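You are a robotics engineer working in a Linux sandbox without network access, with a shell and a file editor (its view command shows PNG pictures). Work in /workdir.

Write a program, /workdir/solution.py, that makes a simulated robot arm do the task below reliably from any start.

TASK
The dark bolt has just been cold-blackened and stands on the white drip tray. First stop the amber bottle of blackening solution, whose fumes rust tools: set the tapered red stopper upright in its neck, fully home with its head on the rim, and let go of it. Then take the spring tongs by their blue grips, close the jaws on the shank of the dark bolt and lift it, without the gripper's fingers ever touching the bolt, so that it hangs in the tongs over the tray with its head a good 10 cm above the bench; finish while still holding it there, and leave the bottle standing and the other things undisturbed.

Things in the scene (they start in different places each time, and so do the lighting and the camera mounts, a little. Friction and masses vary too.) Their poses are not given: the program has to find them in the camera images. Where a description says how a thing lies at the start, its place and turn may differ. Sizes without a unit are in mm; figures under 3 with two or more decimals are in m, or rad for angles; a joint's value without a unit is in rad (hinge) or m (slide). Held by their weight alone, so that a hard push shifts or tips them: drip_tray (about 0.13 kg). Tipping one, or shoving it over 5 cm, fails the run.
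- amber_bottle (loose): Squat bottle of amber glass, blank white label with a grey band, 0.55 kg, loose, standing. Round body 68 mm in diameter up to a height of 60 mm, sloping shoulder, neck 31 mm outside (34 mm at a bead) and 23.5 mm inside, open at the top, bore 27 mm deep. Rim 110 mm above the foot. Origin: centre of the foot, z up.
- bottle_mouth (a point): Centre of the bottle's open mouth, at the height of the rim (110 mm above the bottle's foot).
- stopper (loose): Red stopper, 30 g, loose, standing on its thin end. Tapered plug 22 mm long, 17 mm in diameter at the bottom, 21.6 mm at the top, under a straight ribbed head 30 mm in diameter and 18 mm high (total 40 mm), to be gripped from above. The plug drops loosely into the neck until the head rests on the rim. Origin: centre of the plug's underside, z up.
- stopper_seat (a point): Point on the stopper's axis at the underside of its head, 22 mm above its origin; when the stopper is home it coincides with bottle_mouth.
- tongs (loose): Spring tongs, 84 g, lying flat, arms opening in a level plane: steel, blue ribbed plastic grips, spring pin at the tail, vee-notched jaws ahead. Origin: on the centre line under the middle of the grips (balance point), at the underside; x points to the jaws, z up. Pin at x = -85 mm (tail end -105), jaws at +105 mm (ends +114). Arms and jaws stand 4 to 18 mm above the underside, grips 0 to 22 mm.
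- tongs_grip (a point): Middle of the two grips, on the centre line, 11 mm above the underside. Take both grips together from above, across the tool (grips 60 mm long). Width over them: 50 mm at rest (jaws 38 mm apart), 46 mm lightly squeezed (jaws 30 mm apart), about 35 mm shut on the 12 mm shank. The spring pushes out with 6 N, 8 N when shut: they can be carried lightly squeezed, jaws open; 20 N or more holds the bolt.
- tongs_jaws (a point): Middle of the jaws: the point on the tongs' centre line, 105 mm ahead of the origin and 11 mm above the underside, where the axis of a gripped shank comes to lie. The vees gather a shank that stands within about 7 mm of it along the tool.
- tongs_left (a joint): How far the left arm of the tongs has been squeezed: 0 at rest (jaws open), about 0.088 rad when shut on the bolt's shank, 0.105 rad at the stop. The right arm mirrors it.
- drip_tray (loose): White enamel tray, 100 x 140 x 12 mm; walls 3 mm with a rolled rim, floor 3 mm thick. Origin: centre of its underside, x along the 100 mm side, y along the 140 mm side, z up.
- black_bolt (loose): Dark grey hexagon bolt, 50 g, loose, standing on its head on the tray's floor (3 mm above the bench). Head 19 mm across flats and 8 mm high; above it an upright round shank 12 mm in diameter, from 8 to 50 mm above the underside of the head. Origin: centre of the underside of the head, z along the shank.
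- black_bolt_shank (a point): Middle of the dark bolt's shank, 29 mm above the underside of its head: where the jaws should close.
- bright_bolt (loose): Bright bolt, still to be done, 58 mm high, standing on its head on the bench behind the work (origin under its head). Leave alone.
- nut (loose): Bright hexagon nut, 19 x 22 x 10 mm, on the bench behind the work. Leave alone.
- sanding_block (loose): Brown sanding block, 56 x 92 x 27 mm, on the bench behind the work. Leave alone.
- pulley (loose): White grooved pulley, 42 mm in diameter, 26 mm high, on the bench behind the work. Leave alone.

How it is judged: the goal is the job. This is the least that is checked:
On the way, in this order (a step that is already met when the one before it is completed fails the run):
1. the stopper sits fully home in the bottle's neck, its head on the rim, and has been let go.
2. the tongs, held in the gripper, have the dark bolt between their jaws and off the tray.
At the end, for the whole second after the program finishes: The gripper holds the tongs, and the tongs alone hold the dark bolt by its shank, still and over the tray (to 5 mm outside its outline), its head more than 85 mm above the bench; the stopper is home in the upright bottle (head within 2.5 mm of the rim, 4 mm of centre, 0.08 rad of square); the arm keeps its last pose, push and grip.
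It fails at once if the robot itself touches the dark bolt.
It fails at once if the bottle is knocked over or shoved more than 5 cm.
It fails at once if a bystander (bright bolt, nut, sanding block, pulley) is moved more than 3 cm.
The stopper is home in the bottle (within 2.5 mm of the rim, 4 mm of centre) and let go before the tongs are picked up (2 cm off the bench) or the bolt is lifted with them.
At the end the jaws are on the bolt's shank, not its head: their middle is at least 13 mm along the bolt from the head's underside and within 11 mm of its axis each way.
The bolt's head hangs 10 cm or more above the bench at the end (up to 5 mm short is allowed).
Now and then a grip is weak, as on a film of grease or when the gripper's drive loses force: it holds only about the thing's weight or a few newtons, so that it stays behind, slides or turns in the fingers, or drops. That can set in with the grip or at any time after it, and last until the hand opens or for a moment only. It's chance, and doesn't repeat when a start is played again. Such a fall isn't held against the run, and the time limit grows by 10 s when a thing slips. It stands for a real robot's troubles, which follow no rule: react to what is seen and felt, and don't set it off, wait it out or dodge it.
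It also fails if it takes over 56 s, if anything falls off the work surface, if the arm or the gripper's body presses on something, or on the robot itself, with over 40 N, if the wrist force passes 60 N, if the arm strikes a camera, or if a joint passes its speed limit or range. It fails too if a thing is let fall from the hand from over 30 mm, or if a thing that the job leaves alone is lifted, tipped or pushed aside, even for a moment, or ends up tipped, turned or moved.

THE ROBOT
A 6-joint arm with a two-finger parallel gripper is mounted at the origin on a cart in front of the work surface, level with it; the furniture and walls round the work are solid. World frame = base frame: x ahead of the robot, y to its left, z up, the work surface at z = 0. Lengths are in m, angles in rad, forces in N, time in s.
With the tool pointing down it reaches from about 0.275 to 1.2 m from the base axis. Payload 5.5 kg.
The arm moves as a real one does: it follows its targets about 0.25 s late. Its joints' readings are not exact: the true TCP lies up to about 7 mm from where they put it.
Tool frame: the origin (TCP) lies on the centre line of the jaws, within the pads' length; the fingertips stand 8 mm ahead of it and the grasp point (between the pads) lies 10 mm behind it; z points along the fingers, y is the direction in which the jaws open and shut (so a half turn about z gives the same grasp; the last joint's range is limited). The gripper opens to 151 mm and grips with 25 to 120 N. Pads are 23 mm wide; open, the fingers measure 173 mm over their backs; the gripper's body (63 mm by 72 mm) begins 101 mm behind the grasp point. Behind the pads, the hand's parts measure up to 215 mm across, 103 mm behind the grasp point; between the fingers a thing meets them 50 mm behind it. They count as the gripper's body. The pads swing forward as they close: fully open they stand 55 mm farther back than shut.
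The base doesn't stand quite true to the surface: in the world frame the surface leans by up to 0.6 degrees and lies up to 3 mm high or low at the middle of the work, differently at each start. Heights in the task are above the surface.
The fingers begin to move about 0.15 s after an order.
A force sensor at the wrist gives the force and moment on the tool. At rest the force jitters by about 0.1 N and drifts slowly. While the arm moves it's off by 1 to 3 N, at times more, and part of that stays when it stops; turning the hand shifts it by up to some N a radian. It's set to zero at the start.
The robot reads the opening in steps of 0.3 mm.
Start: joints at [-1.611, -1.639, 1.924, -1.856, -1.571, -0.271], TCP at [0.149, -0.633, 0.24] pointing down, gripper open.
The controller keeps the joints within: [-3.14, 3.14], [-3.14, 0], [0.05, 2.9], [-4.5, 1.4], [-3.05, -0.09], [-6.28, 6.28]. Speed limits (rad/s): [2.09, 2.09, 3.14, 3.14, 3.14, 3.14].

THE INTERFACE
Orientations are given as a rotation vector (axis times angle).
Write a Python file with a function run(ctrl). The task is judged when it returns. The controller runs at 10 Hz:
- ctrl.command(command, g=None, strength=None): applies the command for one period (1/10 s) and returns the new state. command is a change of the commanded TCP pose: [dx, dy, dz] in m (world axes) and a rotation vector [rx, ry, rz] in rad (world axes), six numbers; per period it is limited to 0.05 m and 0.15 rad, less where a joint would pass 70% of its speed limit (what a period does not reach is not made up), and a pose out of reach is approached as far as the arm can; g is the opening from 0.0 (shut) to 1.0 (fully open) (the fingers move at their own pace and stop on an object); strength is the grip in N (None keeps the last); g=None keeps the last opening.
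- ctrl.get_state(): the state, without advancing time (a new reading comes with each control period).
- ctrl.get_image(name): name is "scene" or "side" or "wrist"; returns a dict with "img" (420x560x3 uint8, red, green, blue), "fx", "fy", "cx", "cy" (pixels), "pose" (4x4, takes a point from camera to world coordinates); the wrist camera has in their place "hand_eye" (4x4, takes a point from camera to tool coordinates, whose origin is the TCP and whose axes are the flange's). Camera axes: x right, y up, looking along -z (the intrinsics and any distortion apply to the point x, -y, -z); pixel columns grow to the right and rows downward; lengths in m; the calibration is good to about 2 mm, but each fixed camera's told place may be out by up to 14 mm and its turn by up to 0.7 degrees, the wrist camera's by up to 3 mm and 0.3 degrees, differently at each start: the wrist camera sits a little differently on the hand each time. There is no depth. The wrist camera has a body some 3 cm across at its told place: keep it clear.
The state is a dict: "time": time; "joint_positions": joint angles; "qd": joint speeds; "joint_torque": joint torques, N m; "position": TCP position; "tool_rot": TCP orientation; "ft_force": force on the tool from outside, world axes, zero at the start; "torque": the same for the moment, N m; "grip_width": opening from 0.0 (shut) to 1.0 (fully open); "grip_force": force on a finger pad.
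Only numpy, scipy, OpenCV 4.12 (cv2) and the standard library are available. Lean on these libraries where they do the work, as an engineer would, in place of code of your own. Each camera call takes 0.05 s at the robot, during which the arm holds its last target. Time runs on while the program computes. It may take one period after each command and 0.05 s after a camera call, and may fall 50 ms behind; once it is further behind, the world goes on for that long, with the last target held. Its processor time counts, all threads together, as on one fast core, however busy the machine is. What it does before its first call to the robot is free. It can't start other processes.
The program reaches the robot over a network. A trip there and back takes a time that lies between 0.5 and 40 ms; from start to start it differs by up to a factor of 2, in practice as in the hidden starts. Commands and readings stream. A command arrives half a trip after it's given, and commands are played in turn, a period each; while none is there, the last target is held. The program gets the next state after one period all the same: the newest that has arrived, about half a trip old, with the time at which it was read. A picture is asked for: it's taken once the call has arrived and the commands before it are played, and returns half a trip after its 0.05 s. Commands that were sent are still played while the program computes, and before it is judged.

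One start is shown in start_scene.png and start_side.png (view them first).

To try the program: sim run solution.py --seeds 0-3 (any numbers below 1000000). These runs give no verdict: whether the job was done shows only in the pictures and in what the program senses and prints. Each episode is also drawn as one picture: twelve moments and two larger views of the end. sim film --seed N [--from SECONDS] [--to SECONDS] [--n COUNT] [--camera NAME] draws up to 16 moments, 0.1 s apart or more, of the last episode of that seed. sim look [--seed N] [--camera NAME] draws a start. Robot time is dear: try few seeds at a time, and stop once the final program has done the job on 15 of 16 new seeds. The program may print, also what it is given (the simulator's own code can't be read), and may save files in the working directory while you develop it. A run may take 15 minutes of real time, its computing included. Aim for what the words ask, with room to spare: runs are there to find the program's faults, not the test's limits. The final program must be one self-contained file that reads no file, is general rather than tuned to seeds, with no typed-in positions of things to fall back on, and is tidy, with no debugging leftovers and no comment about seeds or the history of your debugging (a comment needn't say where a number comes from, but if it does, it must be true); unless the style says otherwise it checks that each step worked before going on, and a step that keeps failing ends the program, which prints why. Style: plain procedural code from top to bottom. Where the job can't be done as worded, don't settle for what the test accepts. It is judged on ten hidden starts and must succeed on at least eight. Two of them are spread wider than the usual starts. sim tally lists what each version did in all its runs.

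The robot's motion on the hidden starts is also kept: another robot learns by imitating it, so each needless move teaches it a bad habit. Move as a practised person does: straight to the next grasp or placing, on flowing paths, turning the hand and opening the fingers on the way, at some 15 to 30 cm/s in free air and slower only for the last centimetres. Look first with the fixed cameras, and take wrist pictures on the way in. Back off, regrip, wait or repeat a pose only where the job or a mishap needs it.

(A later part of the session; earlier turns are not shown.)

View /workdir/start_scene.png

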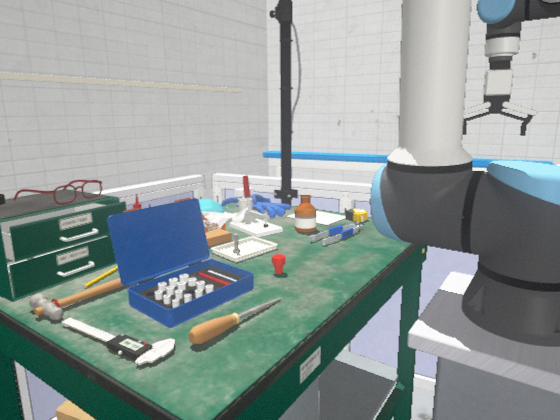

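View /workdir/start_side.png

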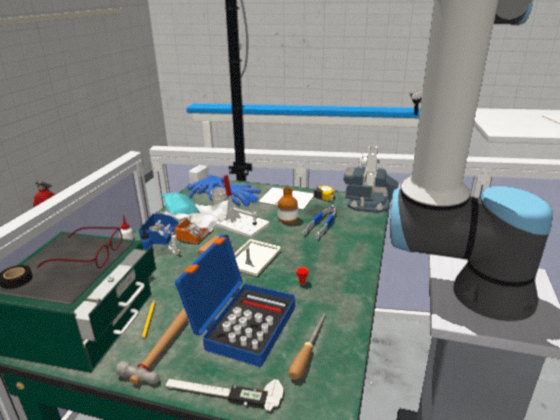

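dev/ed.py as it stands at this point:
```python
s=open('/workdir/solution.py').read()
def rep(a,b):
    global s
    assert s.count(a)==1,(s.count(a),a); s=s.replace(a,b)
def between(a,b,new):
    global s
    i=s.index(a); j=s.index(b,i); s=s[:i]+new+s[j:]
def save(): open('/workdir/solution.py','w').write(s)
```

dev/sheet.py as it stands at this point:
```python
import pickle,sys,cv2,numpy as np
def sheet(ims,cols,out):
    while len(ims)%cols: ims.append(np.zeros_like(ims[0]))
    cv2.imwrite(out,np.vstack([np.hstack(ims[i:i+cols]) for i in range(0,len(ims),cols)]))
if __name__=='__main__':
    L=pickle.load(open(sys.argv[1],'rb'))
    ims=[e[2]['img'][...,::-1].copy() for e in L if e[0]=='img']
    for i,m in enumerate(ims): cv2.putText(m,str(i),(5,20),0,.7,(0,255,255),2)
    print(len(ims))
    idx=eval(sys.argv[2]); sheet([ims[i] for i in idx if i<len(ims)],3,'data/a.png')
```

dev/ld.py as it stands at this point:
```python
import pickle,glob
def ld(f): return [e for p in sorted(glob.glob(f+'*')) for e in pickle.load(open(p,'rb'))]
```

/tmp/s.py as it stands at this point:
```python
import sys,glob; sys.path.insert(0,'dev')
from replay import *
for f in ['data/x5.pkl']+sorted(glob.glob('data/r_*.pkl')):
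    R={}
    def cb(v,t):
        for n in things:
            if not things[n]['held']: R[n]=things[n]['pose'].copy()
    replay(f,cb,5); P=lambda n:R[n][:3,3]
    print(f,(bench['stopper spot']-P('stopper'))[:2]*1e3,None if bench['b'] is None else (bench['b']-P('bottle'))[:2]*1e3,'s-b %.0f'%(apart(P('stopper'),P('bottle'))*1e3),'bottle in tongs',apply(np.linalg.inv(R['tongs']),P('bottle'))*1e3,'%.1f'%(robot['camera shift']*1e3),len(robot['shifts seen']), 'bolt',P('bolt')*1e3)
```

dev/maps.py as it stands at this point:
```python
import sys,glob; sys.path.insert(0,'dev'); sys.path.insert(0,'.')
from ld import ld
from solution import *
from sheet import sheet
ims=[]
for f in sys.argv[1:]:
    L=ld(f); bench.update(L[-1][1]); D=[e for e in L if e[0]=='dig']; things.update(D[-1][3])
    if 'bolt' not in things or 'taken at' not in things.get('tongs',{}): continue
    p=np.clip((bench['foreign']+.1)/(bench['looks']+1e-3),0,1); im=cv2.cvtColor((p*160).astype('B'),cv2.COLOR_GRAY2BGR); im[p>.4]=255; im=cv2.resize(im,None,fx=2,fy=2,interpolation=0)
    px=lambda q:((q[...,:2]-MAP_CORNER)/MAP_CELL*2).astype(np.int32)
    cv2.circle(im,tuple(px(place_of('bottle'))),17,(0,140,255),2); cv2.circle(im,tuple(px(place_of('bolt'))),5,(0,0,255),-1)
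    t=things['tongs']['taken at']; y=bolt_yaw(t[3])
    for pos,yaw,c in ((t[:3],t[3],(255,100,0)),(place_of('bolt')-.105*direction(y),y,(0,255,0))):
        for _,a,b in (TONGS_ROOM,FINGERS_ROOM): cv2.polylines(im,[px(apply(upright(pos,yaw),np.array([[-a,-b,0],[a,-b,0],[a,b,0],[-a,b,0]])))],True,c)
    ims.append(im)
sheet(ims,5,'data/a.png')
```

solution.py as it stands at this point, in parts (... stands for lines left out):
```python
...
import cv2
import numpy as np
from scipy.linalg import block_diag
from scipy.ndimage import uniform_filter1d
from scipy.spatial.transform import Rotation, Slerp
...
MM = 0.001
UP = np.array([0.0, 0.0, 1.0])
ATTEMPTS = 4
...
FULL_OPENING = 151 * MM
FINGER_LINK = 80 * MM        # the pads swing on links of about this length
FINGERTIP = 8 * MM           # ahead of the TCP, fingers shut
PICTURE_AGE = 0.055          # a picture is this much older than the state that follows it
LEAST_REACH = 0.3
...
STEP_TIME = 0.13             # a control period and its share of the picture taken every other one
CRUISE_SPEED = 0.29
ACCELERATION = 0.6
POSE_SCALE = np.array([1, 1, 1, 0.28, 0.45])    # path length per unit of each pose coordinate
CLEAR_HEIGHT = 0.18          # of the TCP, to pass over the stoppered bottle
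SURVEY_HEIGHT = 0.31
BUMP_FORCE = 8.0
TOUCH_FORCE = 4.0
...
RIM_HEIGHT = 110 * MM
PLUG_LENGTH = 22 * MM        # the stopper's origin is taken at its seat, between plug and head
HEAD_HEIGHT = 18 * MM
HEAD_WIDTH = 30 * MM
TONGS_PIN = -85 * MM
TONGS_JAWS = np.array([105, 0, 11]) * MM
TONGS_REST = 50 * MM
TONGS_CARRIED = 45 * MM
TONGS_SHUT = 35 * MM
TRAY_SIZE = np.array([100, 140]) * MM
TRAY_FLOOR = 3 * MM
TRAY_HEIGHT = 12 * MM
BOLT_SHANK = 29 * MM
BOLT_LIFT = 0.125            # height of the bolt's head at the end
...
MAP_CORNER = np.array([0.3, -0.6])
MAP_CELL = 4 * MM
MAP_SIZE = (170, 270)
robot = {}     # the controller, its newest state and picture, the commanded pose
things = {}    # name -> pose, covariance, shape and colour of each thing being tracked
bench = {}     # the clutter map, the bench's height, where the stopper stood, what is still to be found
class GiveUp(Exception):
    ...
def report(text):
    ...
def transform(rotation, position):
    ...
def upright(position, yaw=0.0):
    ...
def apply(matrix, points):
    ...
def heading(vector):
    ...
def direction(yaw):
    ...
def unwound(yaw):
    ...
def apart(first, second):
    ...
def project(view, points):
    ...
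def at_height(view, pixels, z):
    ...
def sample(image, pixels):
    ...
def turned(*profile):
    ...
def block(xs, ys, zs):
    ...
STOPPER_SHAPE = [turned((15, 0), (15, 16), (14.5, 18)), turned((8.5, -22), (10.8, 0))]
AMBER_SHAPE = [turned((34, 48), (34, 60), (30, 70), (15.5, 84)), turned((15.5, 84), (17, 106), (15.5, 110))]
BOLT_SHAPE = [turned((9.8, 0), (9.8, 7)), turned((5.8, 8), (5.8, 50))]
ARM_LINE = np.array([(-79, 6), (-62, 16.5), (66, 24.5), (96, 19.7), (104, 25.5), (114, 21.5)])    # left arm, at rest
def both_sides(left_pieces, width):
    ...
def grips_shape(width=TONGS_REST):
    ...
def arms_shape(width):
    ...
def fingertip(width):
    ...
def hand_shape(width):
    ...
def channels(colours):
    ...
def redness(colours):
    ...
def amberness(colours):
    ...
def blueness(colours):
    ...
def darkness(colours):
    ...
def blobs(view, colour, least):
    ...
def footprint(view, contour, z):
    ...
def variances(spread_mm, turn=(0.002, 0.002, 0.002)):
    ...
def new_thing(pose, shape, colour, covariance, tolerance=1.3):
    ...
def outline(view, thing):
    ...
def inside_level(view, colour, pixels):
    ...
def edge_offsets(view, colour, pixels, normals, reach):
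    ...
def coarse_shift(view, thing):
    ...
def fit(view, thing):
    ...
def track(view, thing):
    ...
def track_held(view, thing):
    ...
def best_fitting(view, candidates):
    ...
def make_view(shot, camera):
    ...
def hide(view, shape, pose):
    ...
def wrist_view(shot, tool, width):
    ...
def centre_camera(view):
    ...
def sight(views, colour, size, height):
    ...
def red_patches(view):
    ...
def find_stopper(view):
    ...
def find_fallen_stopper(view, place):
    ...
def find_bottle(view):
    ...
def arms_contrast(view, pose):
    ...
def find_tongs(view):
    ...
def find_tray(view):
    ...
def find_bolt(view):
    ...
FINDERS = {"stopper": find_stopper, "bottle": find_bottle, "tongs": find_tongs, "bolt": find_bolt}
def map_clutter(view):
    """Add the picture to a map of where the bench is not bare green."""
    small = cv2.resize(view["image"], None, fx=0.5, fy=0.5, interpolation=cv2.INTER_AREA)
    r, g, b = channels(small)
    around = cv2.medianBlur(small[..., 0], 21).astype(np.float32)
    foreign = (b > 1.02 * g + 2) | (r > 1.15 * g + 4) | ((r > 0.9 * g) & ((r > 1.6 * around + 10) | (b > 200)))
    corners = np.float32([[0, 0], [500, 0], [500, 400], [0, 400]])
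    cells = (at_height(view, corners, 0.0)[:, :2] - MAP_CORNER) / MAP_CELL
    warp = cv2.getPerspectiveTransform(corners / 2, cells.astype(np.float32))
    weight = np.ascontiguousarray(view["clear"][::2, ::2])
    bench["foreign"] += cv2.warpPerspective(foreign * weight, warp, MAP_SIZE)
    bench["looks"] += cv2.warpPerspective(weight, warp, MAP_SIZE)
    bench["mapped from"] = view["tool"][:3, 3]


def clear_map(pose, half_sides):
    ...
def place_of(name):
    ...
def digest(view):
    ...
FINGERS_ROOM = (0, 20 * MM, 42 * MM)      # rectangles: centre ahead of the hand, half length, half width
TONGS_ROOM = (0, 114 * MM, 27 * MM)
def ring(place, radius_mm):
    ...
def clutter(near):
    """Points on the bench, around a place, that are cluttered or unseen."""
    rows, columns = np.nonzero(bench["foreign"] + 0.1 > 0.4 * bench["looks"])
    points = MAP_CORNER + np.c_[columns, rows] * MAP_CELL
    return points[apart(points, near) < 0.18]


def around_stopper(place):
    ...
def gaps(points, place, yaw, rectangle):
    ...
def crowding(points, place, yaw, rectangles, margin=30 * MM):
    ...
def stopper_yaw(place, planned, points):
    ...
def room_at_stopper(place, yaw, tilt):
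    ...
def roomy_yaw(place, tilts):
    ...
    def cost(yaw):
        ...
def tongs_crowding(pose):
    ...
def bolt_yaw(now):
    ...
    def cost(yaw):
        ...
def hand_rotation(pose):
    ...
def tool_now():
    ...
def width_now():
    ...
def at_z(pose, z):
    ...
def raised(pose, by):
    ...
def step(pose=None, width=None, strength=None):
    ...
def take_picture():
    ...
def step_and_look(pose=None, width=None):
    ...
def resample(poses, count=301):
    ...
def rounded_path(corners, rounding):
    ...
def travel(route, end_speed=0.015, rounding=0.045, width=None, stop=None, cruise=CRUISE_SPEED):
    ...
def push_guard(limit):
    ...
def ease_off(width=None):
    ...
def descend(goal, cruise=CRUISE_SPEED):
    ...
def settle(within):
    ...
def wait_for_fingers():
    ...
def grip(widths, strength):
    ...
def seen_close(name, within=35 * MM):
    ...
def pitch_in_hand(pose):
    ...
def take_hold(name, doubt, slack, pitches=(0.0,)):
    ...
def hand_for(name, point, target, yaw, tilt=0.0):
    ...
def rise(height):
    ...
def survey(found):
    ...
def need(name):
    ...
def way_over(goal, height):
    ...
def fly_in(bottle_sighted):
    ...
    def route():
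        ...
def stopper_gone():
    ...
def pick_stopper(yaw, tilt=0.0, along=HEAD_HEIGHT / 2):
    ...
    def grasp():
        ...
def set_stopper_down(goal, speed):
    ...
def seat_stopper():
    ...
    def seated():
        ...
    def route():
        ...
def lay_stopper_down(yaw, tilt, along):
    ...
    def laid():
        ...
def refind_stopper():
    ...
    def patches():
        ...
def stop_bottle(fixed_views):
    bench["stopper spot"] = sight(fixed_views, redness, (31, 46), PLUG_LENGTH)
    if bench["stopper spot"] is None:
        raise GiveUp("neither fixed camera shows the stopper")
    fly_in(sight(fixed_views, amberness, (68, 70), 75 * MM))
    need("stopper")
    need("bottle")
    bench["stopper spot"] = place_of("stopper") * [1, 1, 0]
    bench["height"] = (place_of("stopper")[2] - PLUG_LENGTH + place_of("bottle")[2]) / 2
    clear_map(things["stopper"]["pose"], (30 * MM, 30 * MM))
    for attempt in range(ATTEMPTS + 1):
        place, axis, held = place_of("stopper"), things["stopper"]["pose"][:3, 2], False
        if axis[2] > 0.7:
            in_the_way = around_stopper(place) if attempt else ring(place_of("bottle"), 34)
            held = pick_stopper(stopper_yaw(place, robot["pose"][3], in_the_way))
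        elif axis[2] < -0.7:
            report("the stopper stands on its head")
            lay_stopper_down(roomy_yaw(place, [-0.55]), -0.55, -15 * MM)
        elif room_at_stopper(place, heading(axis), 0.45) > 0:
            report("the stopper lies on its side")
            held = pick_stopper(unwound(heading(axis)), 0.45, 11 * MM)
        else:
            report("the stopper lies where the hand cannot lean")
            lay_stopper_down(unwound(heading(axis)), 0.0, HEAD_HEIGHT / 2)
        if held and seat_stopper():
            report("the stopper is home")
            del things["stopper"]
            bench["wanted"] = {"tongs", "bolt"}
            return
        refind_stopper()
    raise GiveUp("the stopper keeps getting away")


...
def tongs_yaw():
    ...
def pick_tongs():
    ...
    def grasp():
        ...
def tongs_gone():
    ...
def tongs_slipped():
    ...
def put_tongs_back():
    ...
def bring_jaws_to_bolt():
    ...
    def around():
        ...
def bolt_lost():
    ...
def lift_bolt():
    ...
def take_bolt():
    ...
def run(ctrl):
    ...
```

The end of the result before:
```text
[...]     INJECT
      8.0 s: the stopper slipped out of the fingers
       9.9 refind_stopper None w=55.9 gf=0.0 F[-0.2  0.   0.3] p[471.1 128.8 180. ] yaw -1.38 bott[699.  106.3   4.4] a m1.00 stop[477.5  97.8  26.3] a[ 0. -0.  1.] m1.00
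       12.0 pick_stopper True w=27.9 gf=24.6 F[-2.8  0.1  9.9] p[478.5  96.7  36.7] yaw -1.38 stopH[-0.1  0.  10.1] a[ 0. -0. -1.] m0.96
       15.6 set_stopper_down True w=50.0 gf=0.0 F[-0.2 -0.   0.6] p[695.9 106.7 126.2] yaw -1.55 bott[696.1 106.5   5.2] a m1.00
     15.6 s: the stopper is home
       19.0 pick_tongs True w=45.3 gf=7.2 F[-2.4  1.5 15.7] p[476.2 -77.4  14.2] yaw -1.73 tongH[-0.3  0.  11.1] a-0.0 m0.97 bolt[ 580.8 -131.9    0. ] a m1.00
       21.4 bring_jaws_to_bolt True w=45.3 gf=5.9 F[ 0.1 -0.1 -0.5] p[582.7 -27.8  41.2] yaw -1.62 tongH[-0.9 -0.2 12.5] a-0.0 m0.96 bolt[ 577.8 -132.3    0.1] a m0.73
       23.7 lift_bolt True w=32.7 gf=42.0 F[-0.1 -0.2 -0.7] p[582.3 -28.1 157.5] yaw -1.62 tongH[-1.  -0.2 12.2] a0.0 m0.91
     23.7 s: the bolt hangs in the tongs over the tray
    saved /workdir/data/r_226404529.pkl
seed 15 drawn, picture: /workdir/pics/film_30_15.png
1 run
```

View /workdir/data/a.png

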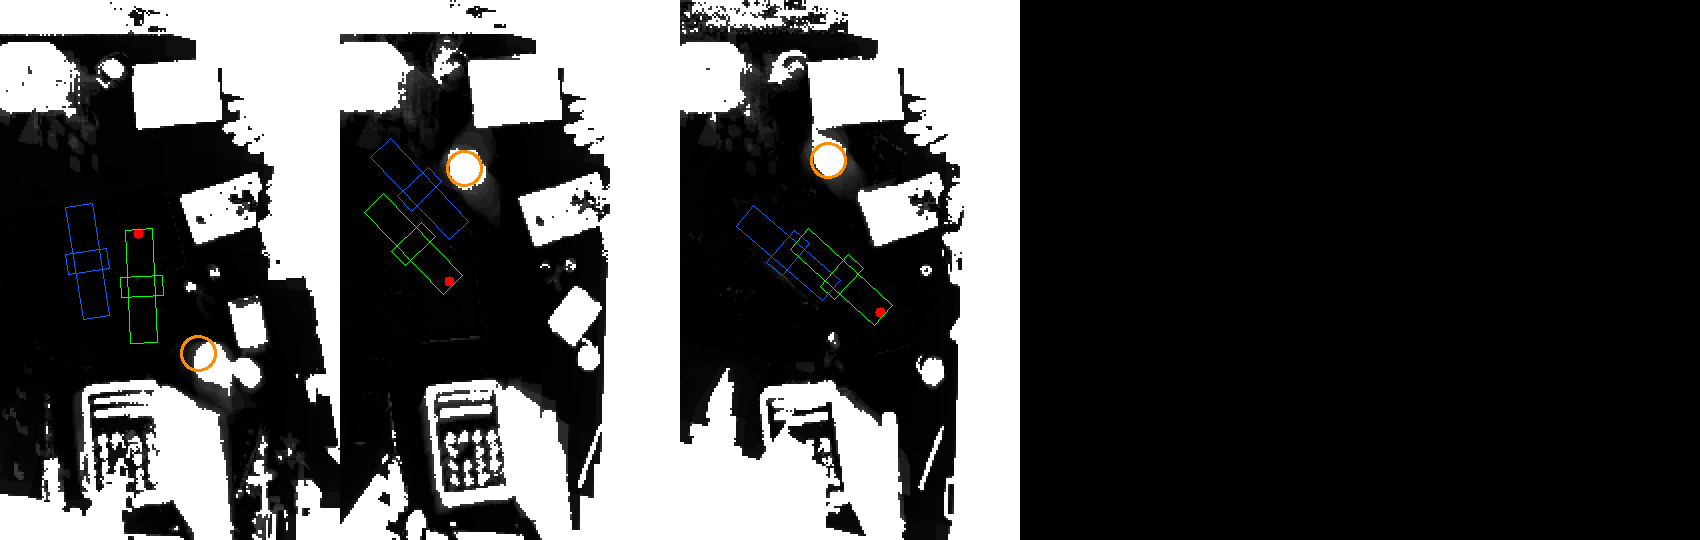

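```bash
cd /workdir/dev;  python3 - <<'E'
from ed import *
rep('''    foreign = (b > 1.02 * g + 2) | (r > 1.15 * g + 4) | ((r > 0.9 * g) & ((r > 1.6 * around + 10) | (b > 200)))
''','''    pale = (np.minimum(r, b) > 0.92 * g) & ((r > 1.35 * around + 5) | (b > 215))
    foreign = cv2.dilate(((b > 1.02 * g + 2) | (r > 1.15 * g + 4) | pale).astype(np.float32), np.ones((3, 3)))
''')
save()
E
cd ..; python3 - <<'E'
s=open('dev/maps.py').read()
s=s.replace("    p=np.clip(","""    keep=bench['looks']>=999; bench.update(foreign=bench['foreign']*0,looks=bench['looks']*0); bench['mapped from']=np.zeros(3); robot['camera shift']=0
    for e in D:
        v=e[2]
        if not e[3].get('tongs',{}).get('held') and np.linalg.norm(v['tool'][:3,3]-bench['mapped from'])>.04:
            v=wrist_view(dict(img=e[1],hand_eye=v['hand_eye'],fx=v['focal'][0],fy=v['focal'][1],cx=v['centre'][0],cy=v['centre'][1]),v['tool'],v['width']); map_clutter(v)
    bench['looks'][keep]=1000
    p=np.clip(""")
open('dev/maps.py','w').write(s)
E
python3 dev/maps.py data/r_224[3-8]*.pkl $(ls -t data/r_*.pkl | head -3)
```

View /workdir/data/a.png

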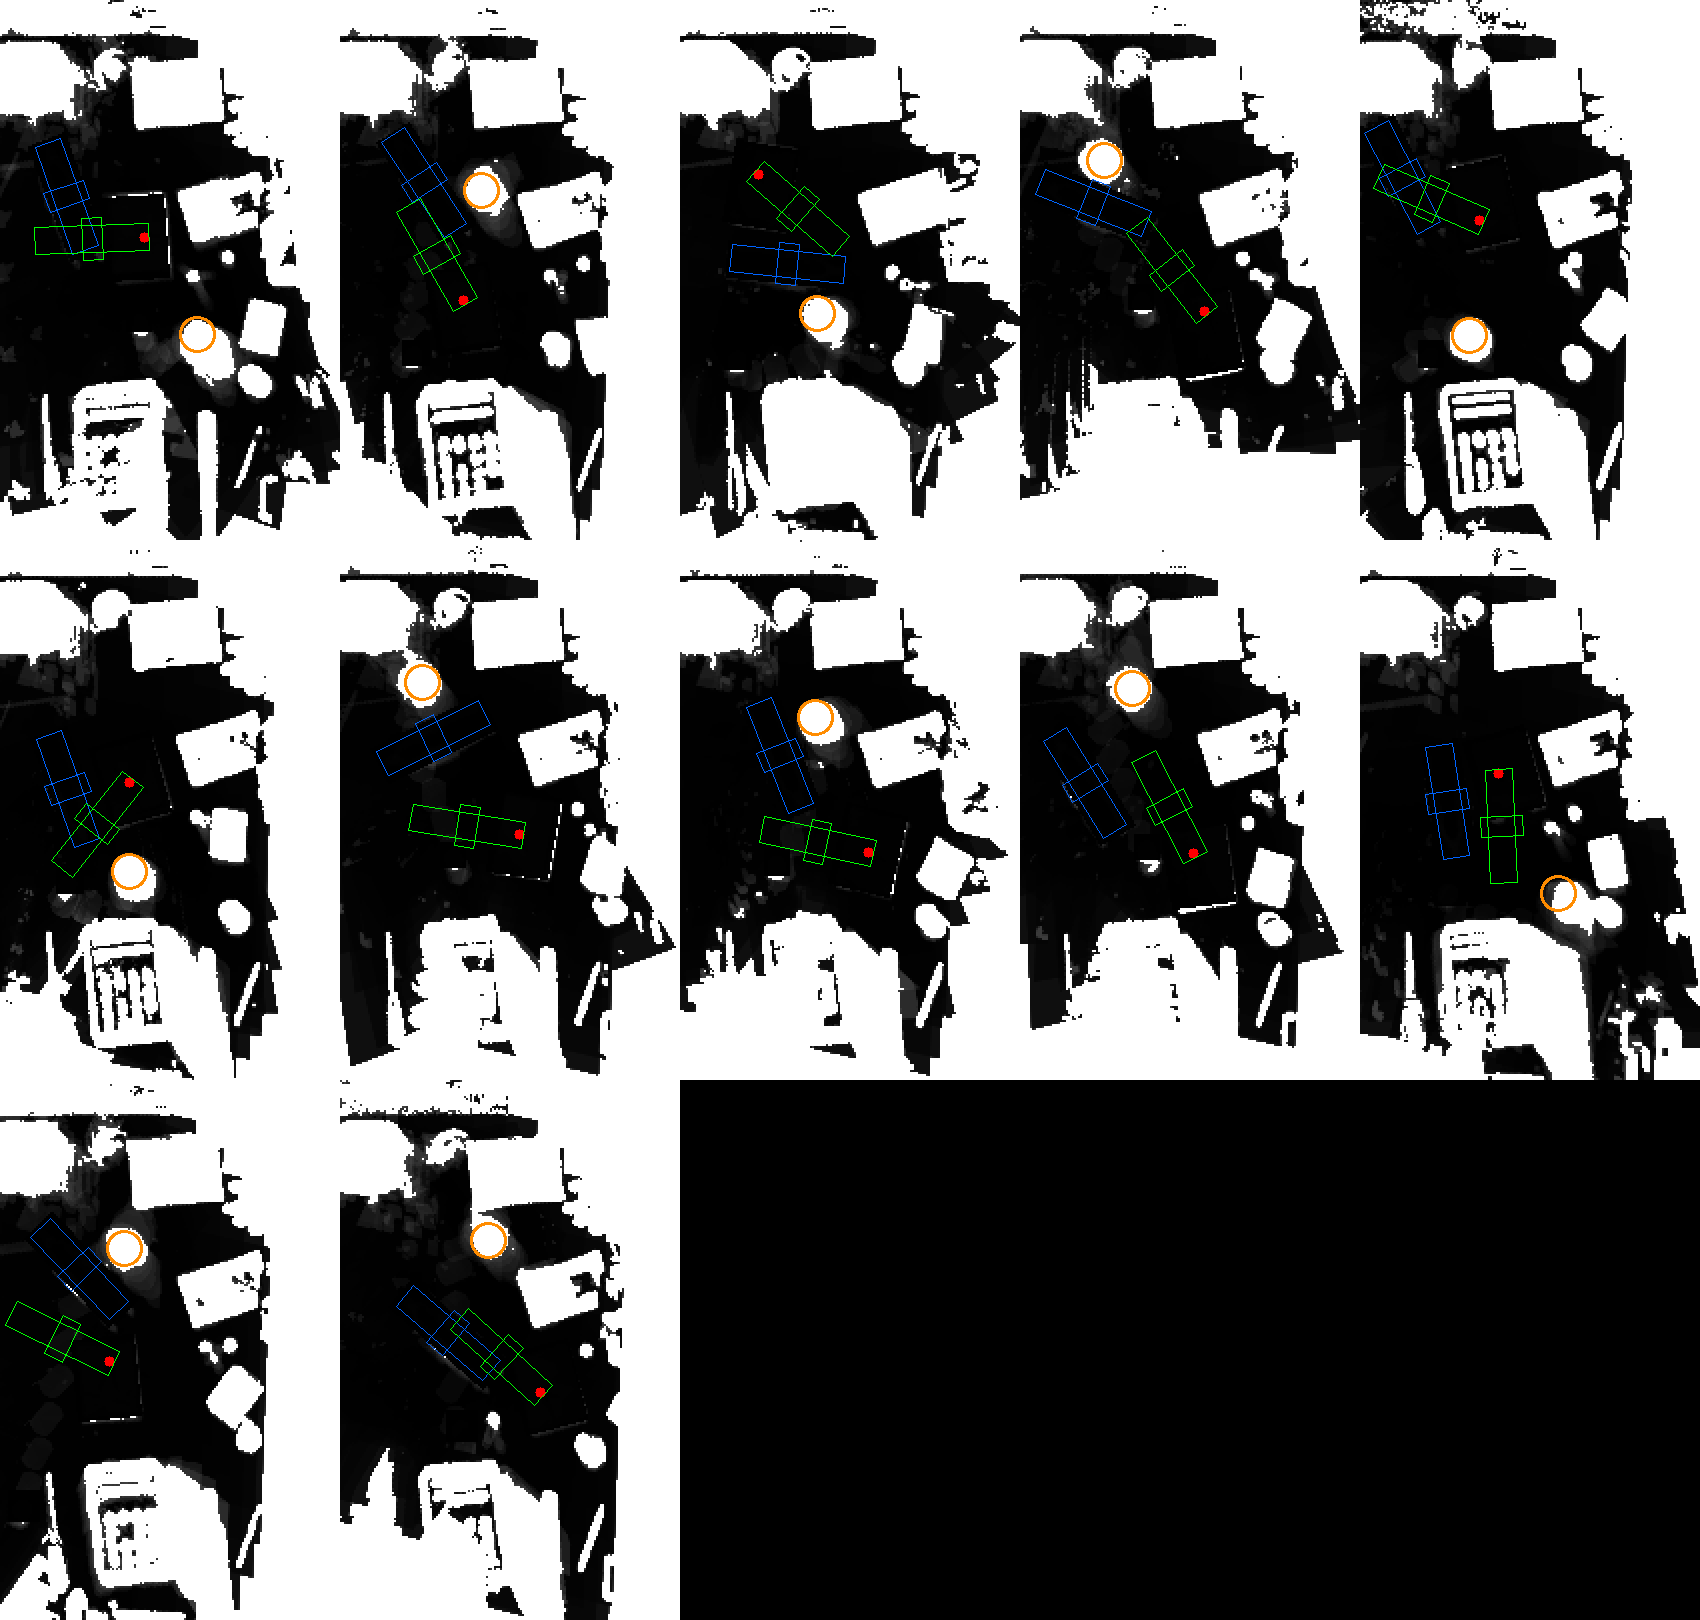

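```bash
cd /workdir/dev;  python3 - <<'E'
from ed import *
rep('''    rows, columns = np.nonzero(bench["foreign"] + 0.1 > 0.4 * bench["looks"])
''','''    taken = (bench["foreign"] + 0.1 > 0.4 * bench["looks"]).astype(np.uint8)
    rows, columns = np.nonzero(cv2.morphologyEx(taken, cv2.MORPH_OPEN, np.ones((3, 3))))
''')
rep('(30 * MM, 30 * MM))','(35 * MM, 35 * MM))')
save()
E
cd ..; python3 - <<'E'
s=open('dev/maps.py').read().replace("im[p>.4]=255;","im[cv2.morphologyEx((p>.4).astype('B'),cv2.MORPH_OPEN,np.ones((3,3)))>0]=(0,255,255);")
open('dev/maps.py','w').write(s)
E
python3 dev/maps.py data/r_224378565.pkl data/r_224385045.pkl data/r_224417084.pkl $(ls -t data/r_*.pkl | head -3 | tail -2); awk 'length>120' solution.py; python3 - <<'E'
import ast,re
src=open('/workdir/solution.py').read(); t=ast.parse(src)
names=[n.name for n in t.body if isinstance(n,ast.FunctionDef)]+[x.id for n in t.body if isinstance(n,ast.Assign) for x in n.targets]
print('unused:',[n for n in names if len(re.findall(r'\b'+n+r'\b',src))<2], 'dups',{n for n in names if names.count(n)>1})
E
sim run solution.py --seeds 100-103 | grep -v "printed:" | sed 's/(forces smoothed.*limit)//'
```

View /workdir/data/a.png

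```text
unused: ['run'] dups set()
seed 100: ran (19.63 s)
  peaks : {'wrist_N': 14.29, 'joint_speed': 0.47}
      8.9 s: the stopper is home
     18.3 s: the bolt hangs in the tongs over the tray
seed 101: ran (19.59 s)
  peaks : {'wrist_N': 15.8, 'joint_speed': 0.28}
      8.5 s: the stopper is home
     18.3 s: the bolt hangs in the tongs over the tray
seed 102: ran (18.87 s)
  peaks : {'wrist_N': 15.69, 'joint_speed': 0.4}
      9.0 s: the stopper is home
     17.6 s: the bolt hangs in the tongs over the tray
seed 103: ran (18.77 s)
  peaks : {'wrist_N': 18.56, 'joint_speed': 0.46}
      8.6 s: the stopper is home
     17.5 s: the bolt hangs in the tongs over the tray
seed 100 drawn, picture: /workdir/pics/film_34_100.png
seed 101 drawn, picture: /workdir/pics/film_34_101.png
seed 102 drawn, picture: /workdir/pics/film_34_102.png
seed 103 drawn, picture: /workdir/pics/film_34_103.png
4 run
```

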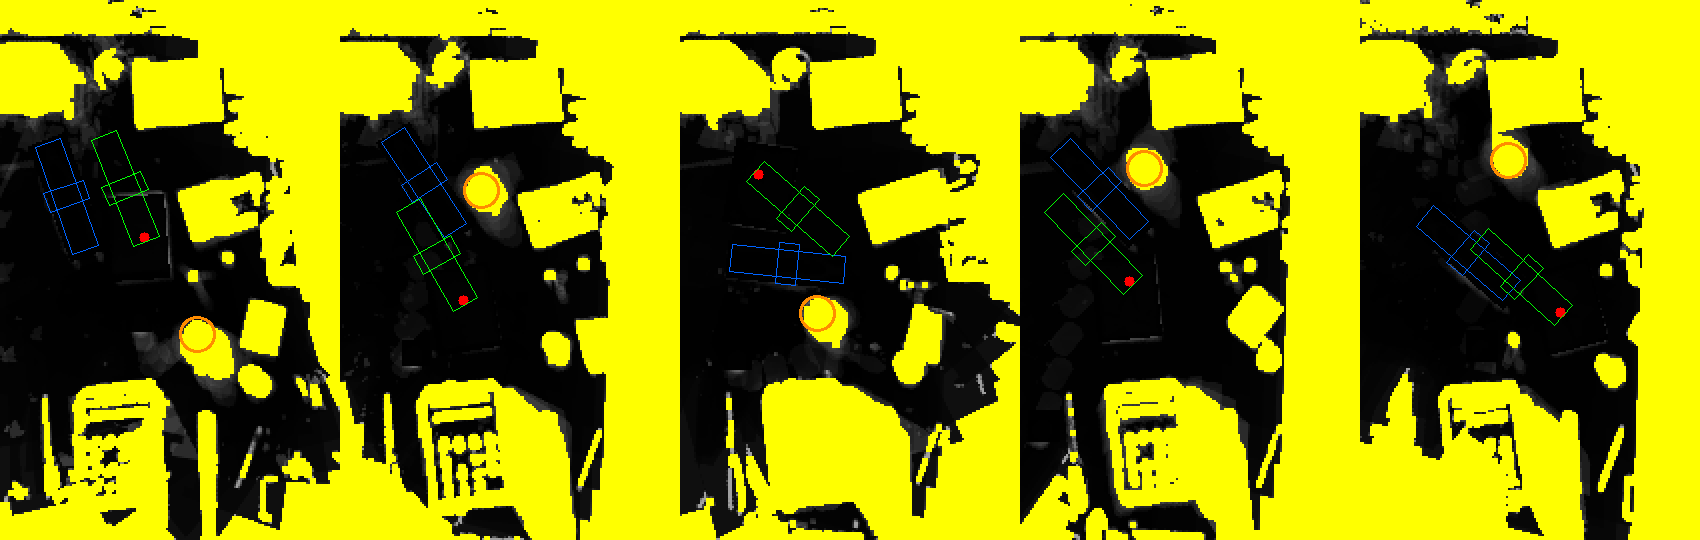

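```bash
cd /workdir; cat > dev/ends.py <<'E'
import sys,glob,os,cv2,numpy as np; sys.path.insert(0,'dev')
from sheet import sheet
ims=[]
for s in sys.argv[1:]:
    im=cv2.imread(max(glob.glob('pics/film_*_%s.png'%s),key=os.path.getmtime))[675:]
    a=np.hstack([im[:330,160:480],cv2.resize(im[110:330,760:1080],(480,330),interpolation=cv2.INTER_CUBIC)]); a=cv2.convertScaleAbs(a,alpha=1.25); cv2.putText(a,s,(5,320),0,.8,(0,255,255),2); ims.append(a)
sheet(ims,2,'data/a.png')
E
python3 dev/ends.py 100 101 102 103
```

View /workdir/data/a.png

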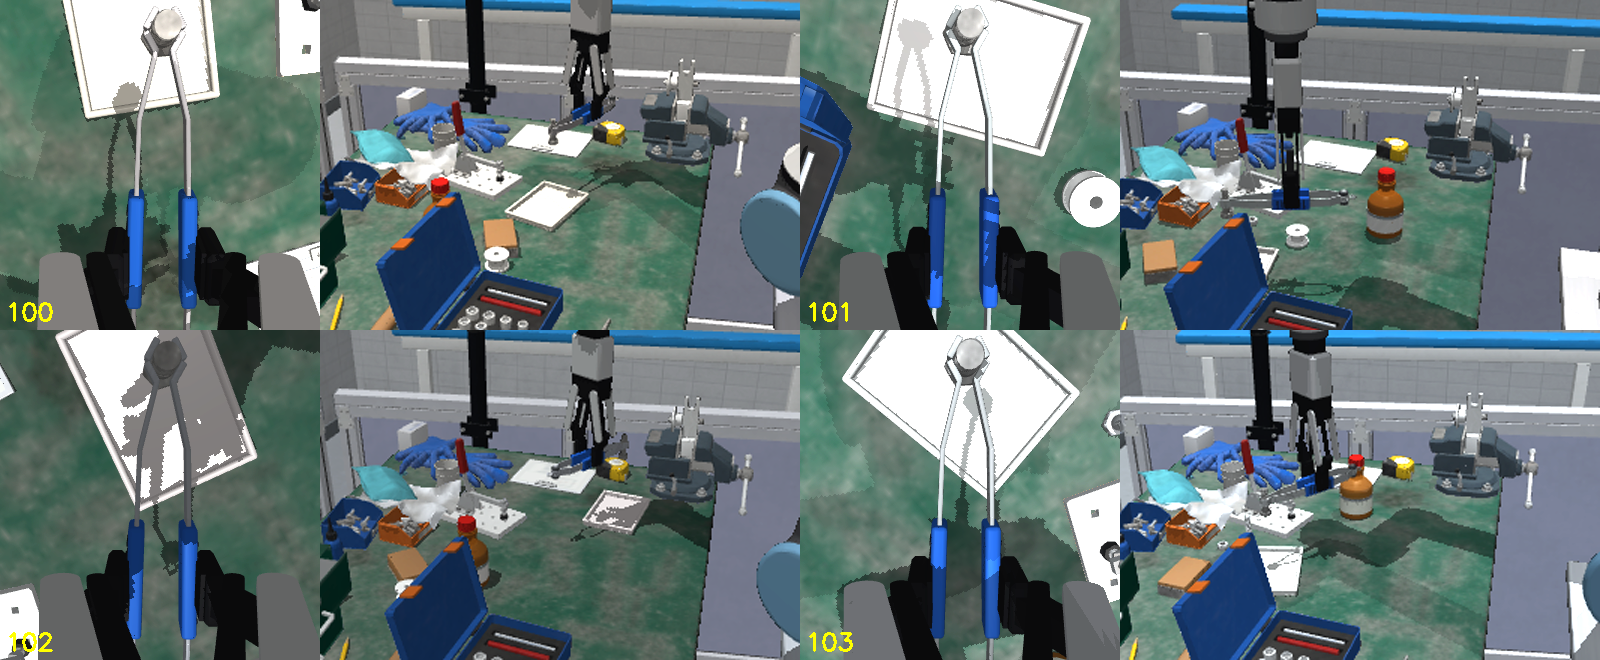

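```bash
cd /workdir; sim run solution.py --seeds 104-109 | grep -v "printed:\|drawn" | sed 's/(forces smoothed.*limit)//'; python3 dev/ends.py 104 105 106 107 108 109; sim tally | tail -2
```

View /workdir/data/a.png

```text
seed 104: ran (18.91 s)
  peaks : {'wrist_N': 14.7, 'joint_speed': 0.5}
      8.8 s: the stopper is home
     17.6 s: the bolt hangs in the tongs over the tray
seed 105: ran (20.58 s)
  peaks : {'wrist_N': 21.28, 'joint_speed': 0.53}
      3.1 s: looking for the bottle
     11.1 s: the stopper is home
     19.3 s: the bolt hangs in the tongs over the tray
seed 106: ran (19.82 s)
  peaks : {'wrist_N': 21.81, 'joint_speed': 0.51}
      9.1 s: the stopper is home
     18.5 s: the bolt hangs in the tongs over the tray
seed 107: ran (19.04 s)
  peaks : {'wrist_N': 14.54, 'joint_speed': 0.47}
      9.2 s: the stopper is home
     17.7 s: the bolt hangs in the tongs over the tray
seed 108: ran (19.0 s)
  peaks : {'wrist_N': 15.18, 'joint_speed': 0.46}
      8.6 s: the stopper is home
     17.7 s: the bolt hangs in the tongs over the tray
seed 109: ran (19.89 s)
  peaks : {'wrist_N': 13.49, 'joint_speed': 0.5}
      8.9 s: the stopper is home
     18.6 s: the bolt hangs in the tongs over the tray
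6 run
version 12, dev/try.py: 1 runs, on seeds 15; peak wrist force 18 N, highest fall 0 mm, largest shift of a thing to be left alone 0 mm
version 13, solution.py as it stands: 10 runs, on seeds 100-109; peak wrist force 22 N, highest fall 0 mm, largest shift of a thing to be left alone 2 mm
```

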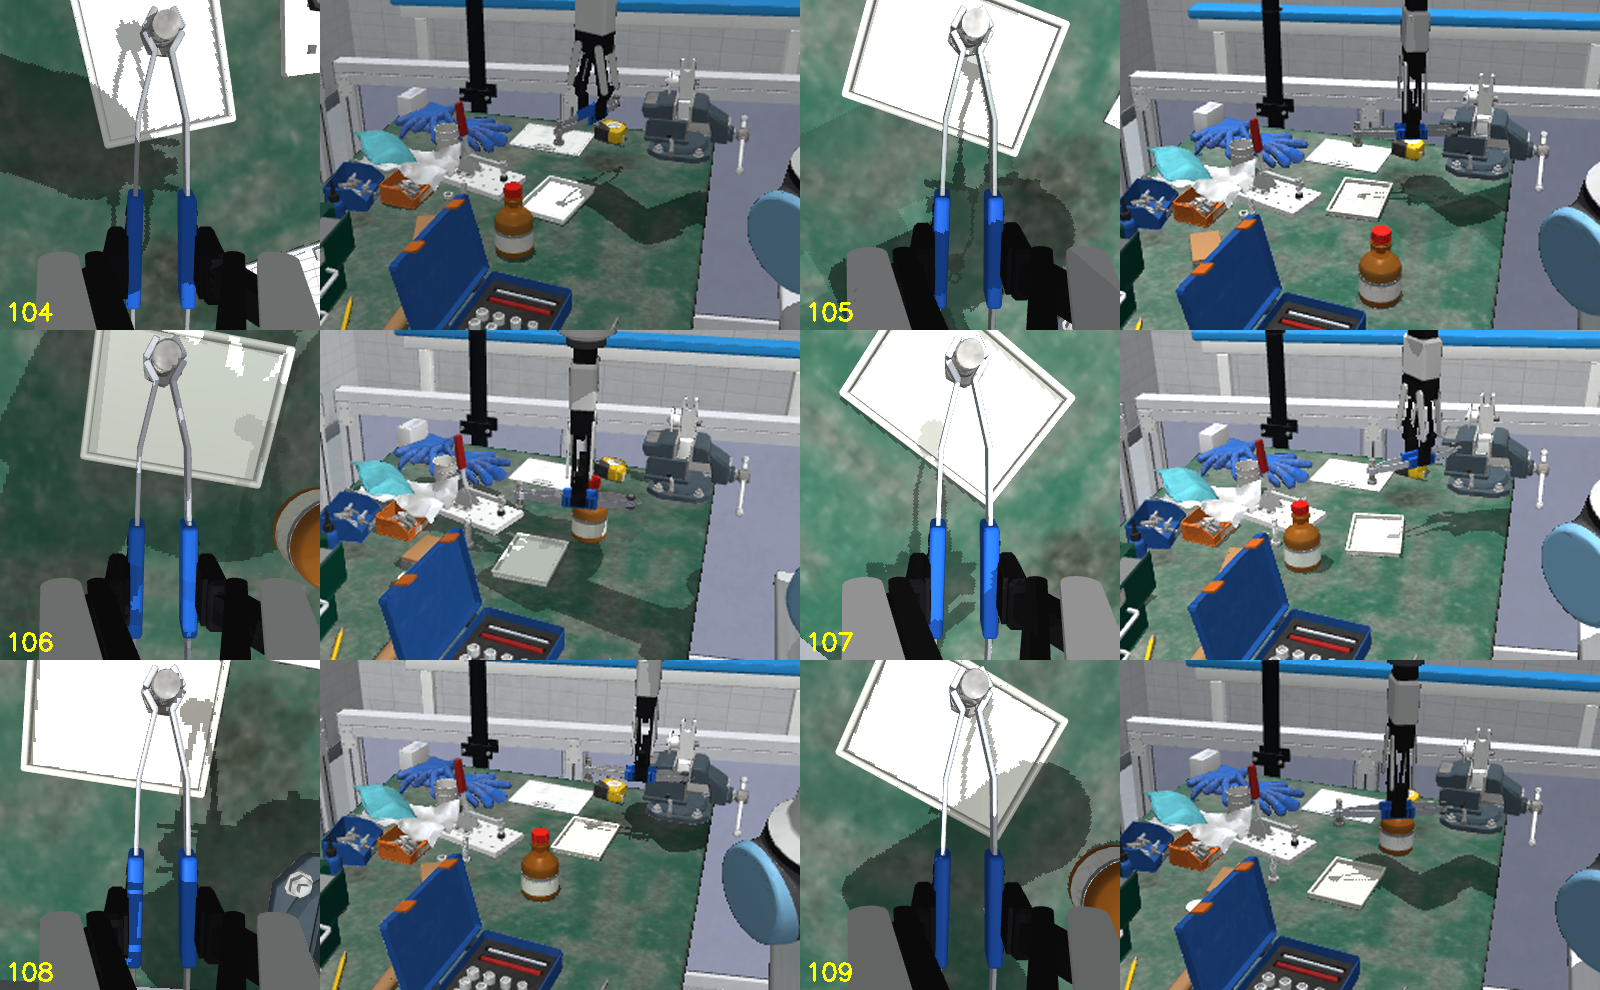

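```bash
cd /workdir; sim tally; sim film --seed 105 --from 1.8 --to 6.2 --n 12 --camera wrist; cp $(ls -t pics/part_* | head -1) data/b.png
```

View /workdir/data/b.png

```text
versions 1-1: 2 runs
version 2, dev/survey.py: 3 runs, on seeds 0-2; peak wrist force 1 N, highest fall 0 mm, largest shift of a thing to be left alone 0 mm
version 3, dev/try.py: 2 runs, on seeds 0-1; peak wrist force 22 N, highest fall 0 mm, largest shift of a thing to be left alone 1 mm
version 4, dev/try.py: 4 runs, on seeds 5-8; peak wrist force 20 N, highest fall 0 mm, largest shift of a thing to be left alone 0 mm
version 5, dev/try.py: 6 runs, on seeds 9-14; peak wrist force 26 N, highest fall 0 mm, largest shift of a thing to be left alone 2 mm
version 6, dev/try.py: 3 runs, on seeds 10-12; peak wrist force 64 N, highest fall 80 mm, largest shift of a thing to be left alone 2 mm
version 7, dev/try.py: 3 runs, on seeds 11-13; peak wrist force 13 N, highest fall 83 mm, largest shift of a thing to be left alone 0 mm
version 8, dev/try.py: 2 runs, on seeds 11-12; peak wrist force 62 N, highest fall 83 mm, largest shift of a thing to be left alone 6 mm
version 9, dev/try.py: 2 runs, on seeds 13-14; peak wrist force 18 N, highest fall 98 mm, largest shift of a thing to be left alone 0 mm
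version 10, dev/try.py: 1 runs, on seeds 18; peak wrist force 23 N, highest fall 62 mm, largest shift of a thing to be left alone 0 mm
version 11, dev/try.py: 1 runs, on seeds 16; peak wrist force 16 N, highest fall 1 mm, largest shift of a thing to be left alone 0 mm
version 12, dev/try.py: 1 runs, on seeds 15; peak wrist force 18 N, highest fall 0 mm, largest shift of a thing to be left alone 0 mm
version 13, solution.py as it stands: 10 runs, on seeds 100-109; peak wrist force 22 N, highest fall 0 mm, largest shift of a thing to be left alone 2 mm
picture: /workdir/pics/part_3_105.png
```

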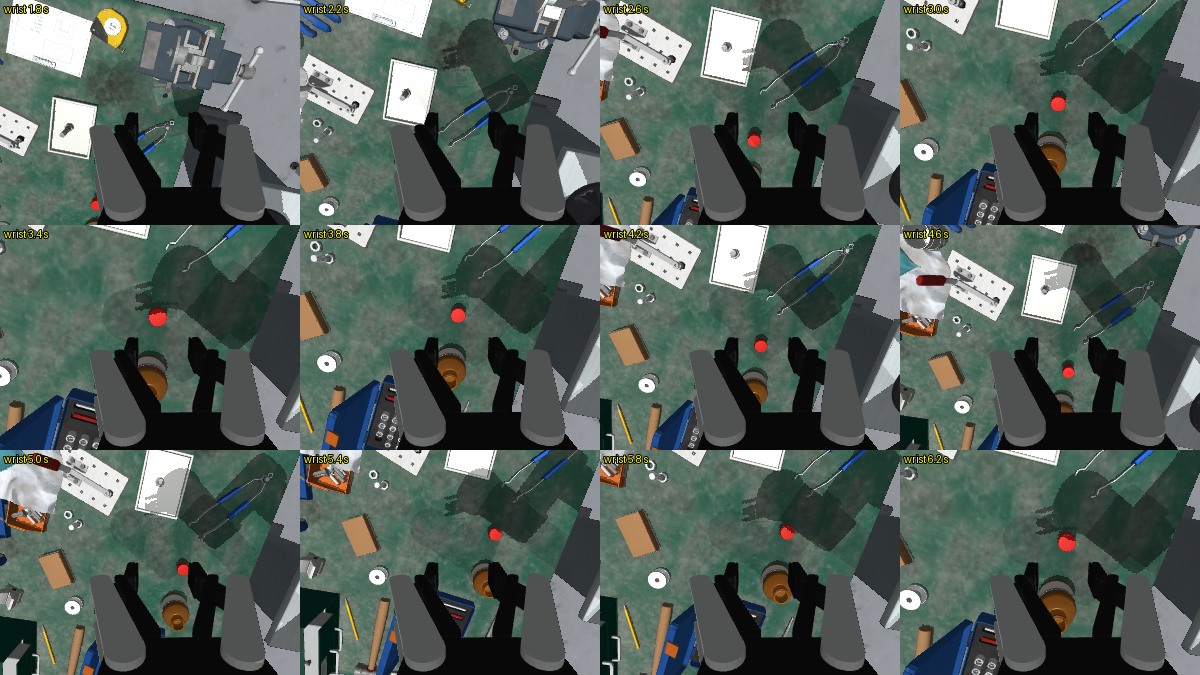

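```bash
cd /workdir; cat > /tmp/d.py <<'E'
import subprocess,cv2,numpy as np,sys; sys.path.insert(0,'dev')
from sheet import sheet
ims=[]
for s in range(100,110):
    f=subprocess.run(f'sim film --seed {s} --from 0 --to 18.5 --n 2 --camera side',shell=True,capture_output=True,text=True).stdout.split()[-1]
    im=cv2.imread(f); a,b=im[:450,:600].astype(float),im[:450,600:1200].astype(float)
    n=lambda x:(x[...,2]-x[...,1])/(x.sum(2)+30)
    d=np.clip(128+600*(n(b)-n(a)),0,255).astype('B'); ims.append(cv2.resize(cv2.putText(d[180:340,200:400].copy(),str(s),(2,12),0,.4,0),None,fx=2,fy=2,interpolation=0))
sheet(ims,4,'data/a.png')
E
python3 /tmp/d.py
```

View /workdir/data/a.png

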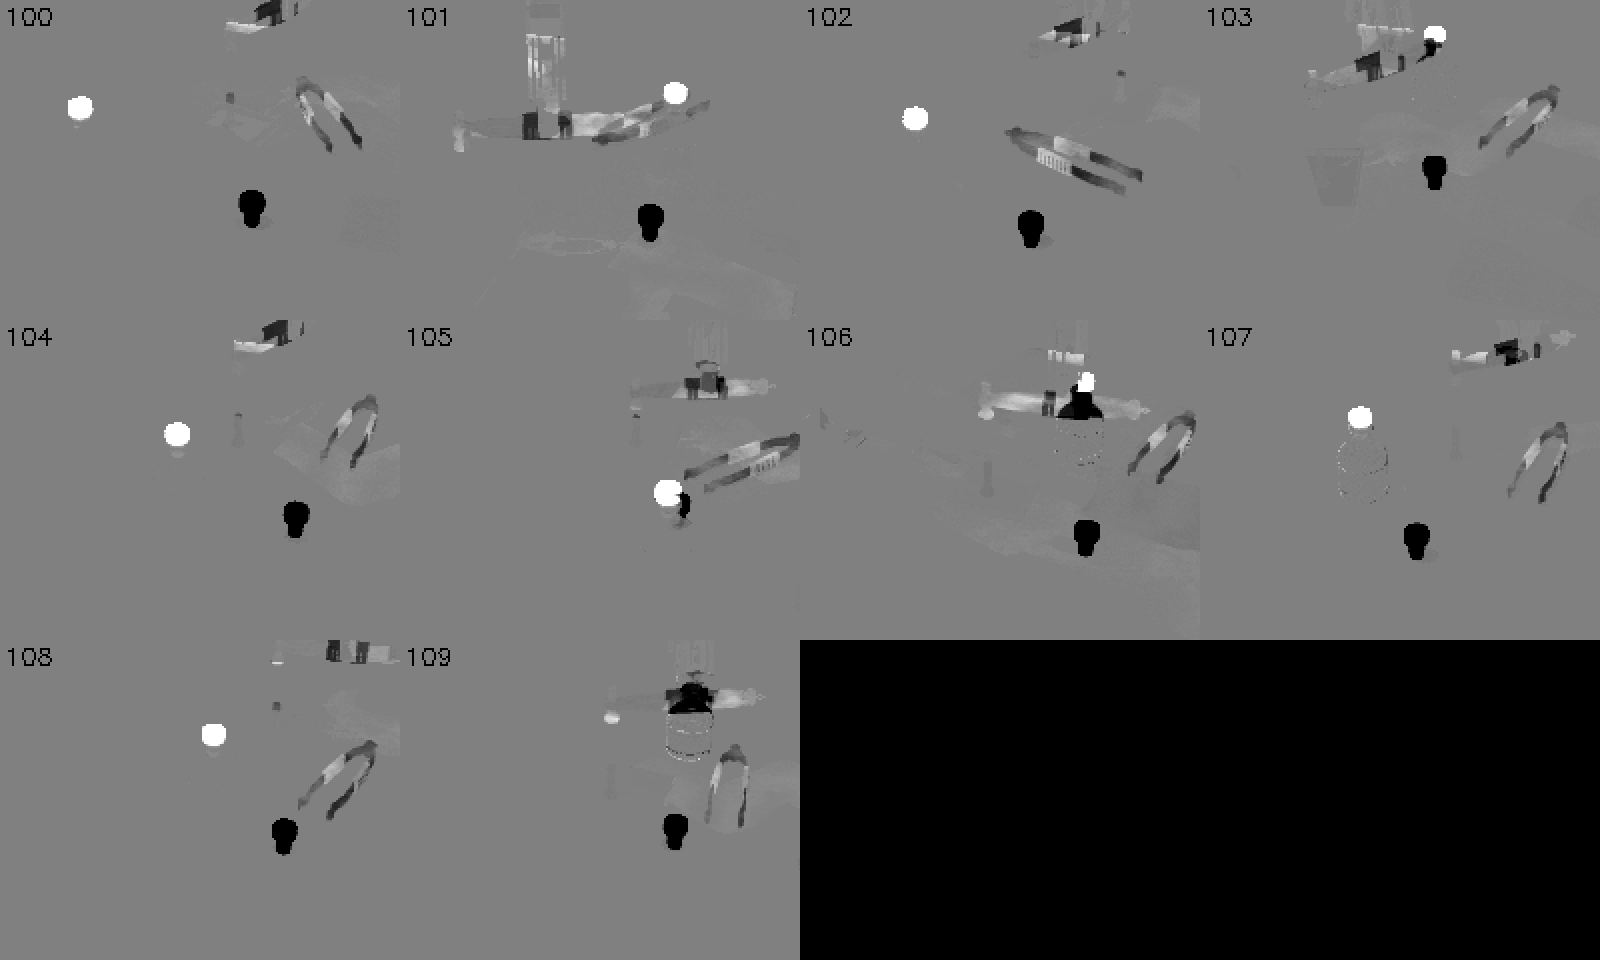

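```bash
cd /workdir; cat > /tmp/s.py <<'E'
import sys,glob; sys.path.insert(0,'dev'); sys.path.insert(0,'.')
from ld import ld
from solution import *
np.set_printoptions(precision=0,suppress=True,linewidth=200)
done=set()
for f in sorted(glob.glob('data/r_*.pkl')):
    L=ld(f); V=[make_view(e[2],e[2]['pose']) for e in L if e[0]=='img'and e[1]!='wrist']; key=V[0]['camera'][0,3]
    if key in done: continue
    done.add(key); D=[e for e in L if e[0]=='dig']; out=''
    for n,c,size,h in (('stopper',redness,(31,46),.022),('bottle',amberness,(68,70),.075)):
        true=next(e[3][n]['pose'][:3,3] for e in D if n in e[3]); out+=' || '+n[:4]+str(true[:2]*1000)
        for v in V:
            out+=' |'
            for k in blobs(v,c,25):
                low,high=k.min(0),k.max(0); p=at_height(v,(low+high)/2,h); d=(v['camera'][:3,3]-p)@v['camera'][:3,2]; m=np.abs(np.log((high-low+1)*abs(d)/v['focal']/MM/size)).sum()
                if d>0 and m<.7 and np.linalg.norm(p)<1: out+=' %s%.2f'%('T' if apart(p,true)<.07 else 'F',m)
    print(out)
E
python3 /tmp/s.py
```

```text
 || stop[452.  19.] | T0.11 | T0.05 || bott[662.  59.] | F0.64 T0.16 | F0.53 F0.16 T0.32 F0.32
 || stop[544.  83.] | T0.11 | T0.09 || bott[ 460. -107.] | T0.04 | F0.54 F0.21 F0.44 T0.13
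 || stop[576.  40.] | T0.08 | T0.18 || bott[700.  77.] | F0.58 F0.68 T0.21 | F0.45
 || stop[448. 103.] | T0.07 | T0.11 || bott[ 588. -210.] | T0.12 | F0.49 F0.29 F0.39 T0.15
 || stop[414. 111.] | T0.09 | T0.16 || bott[575.  28.] | F0.65 T0.06 | F0.46 F0.20 T0.16 F0.45
 || stop[542.  -7.] | T0.06 | T0.05 || bott[ 473. -274.] | T0.13 | F0.58 T0.23
 || stop[441. 107.] | T0.13 | T0.14 || bott[520.  73.] | T0.07 | F0.51 T0.15
 || stop[438.  80.] | T0.12 | T0.12 F0.62 || bott[558.  63.] | F0.27 T0.01 | F0.48 T0.12 F0.37
 || stop[523.  30.] | T0.04 | T0.05 || bott[ 468. -308.] | T0.08 | F0.58 T0.03
 || stop[491.  41.] | T0.04 | T0.05 || bott[ 571. -242.] | T0.10 | F0.50 T0.11
 || stop[550.  11.] | T0.05 | T0.09 || bott[ 526. -300.] | T0.05 | F0.57 F0.28 F0.37 T0.37
 || stop[541.  92.] | T0.04 | T0.07 || bott[ 602. -274.] | F0.69 T0.07 | F0.50 T0.16
 || stop[346. 247.] | T0.03 | T0.18 || bott[ 553. -257.] | F0.52 T0.15 | F0.52 F0.54 F0.46 T0.11
 || stop[476. 104.] | T0.06 | T0.06 || bott[701. 107.] | | F0.60 T0.64 F0.33
```

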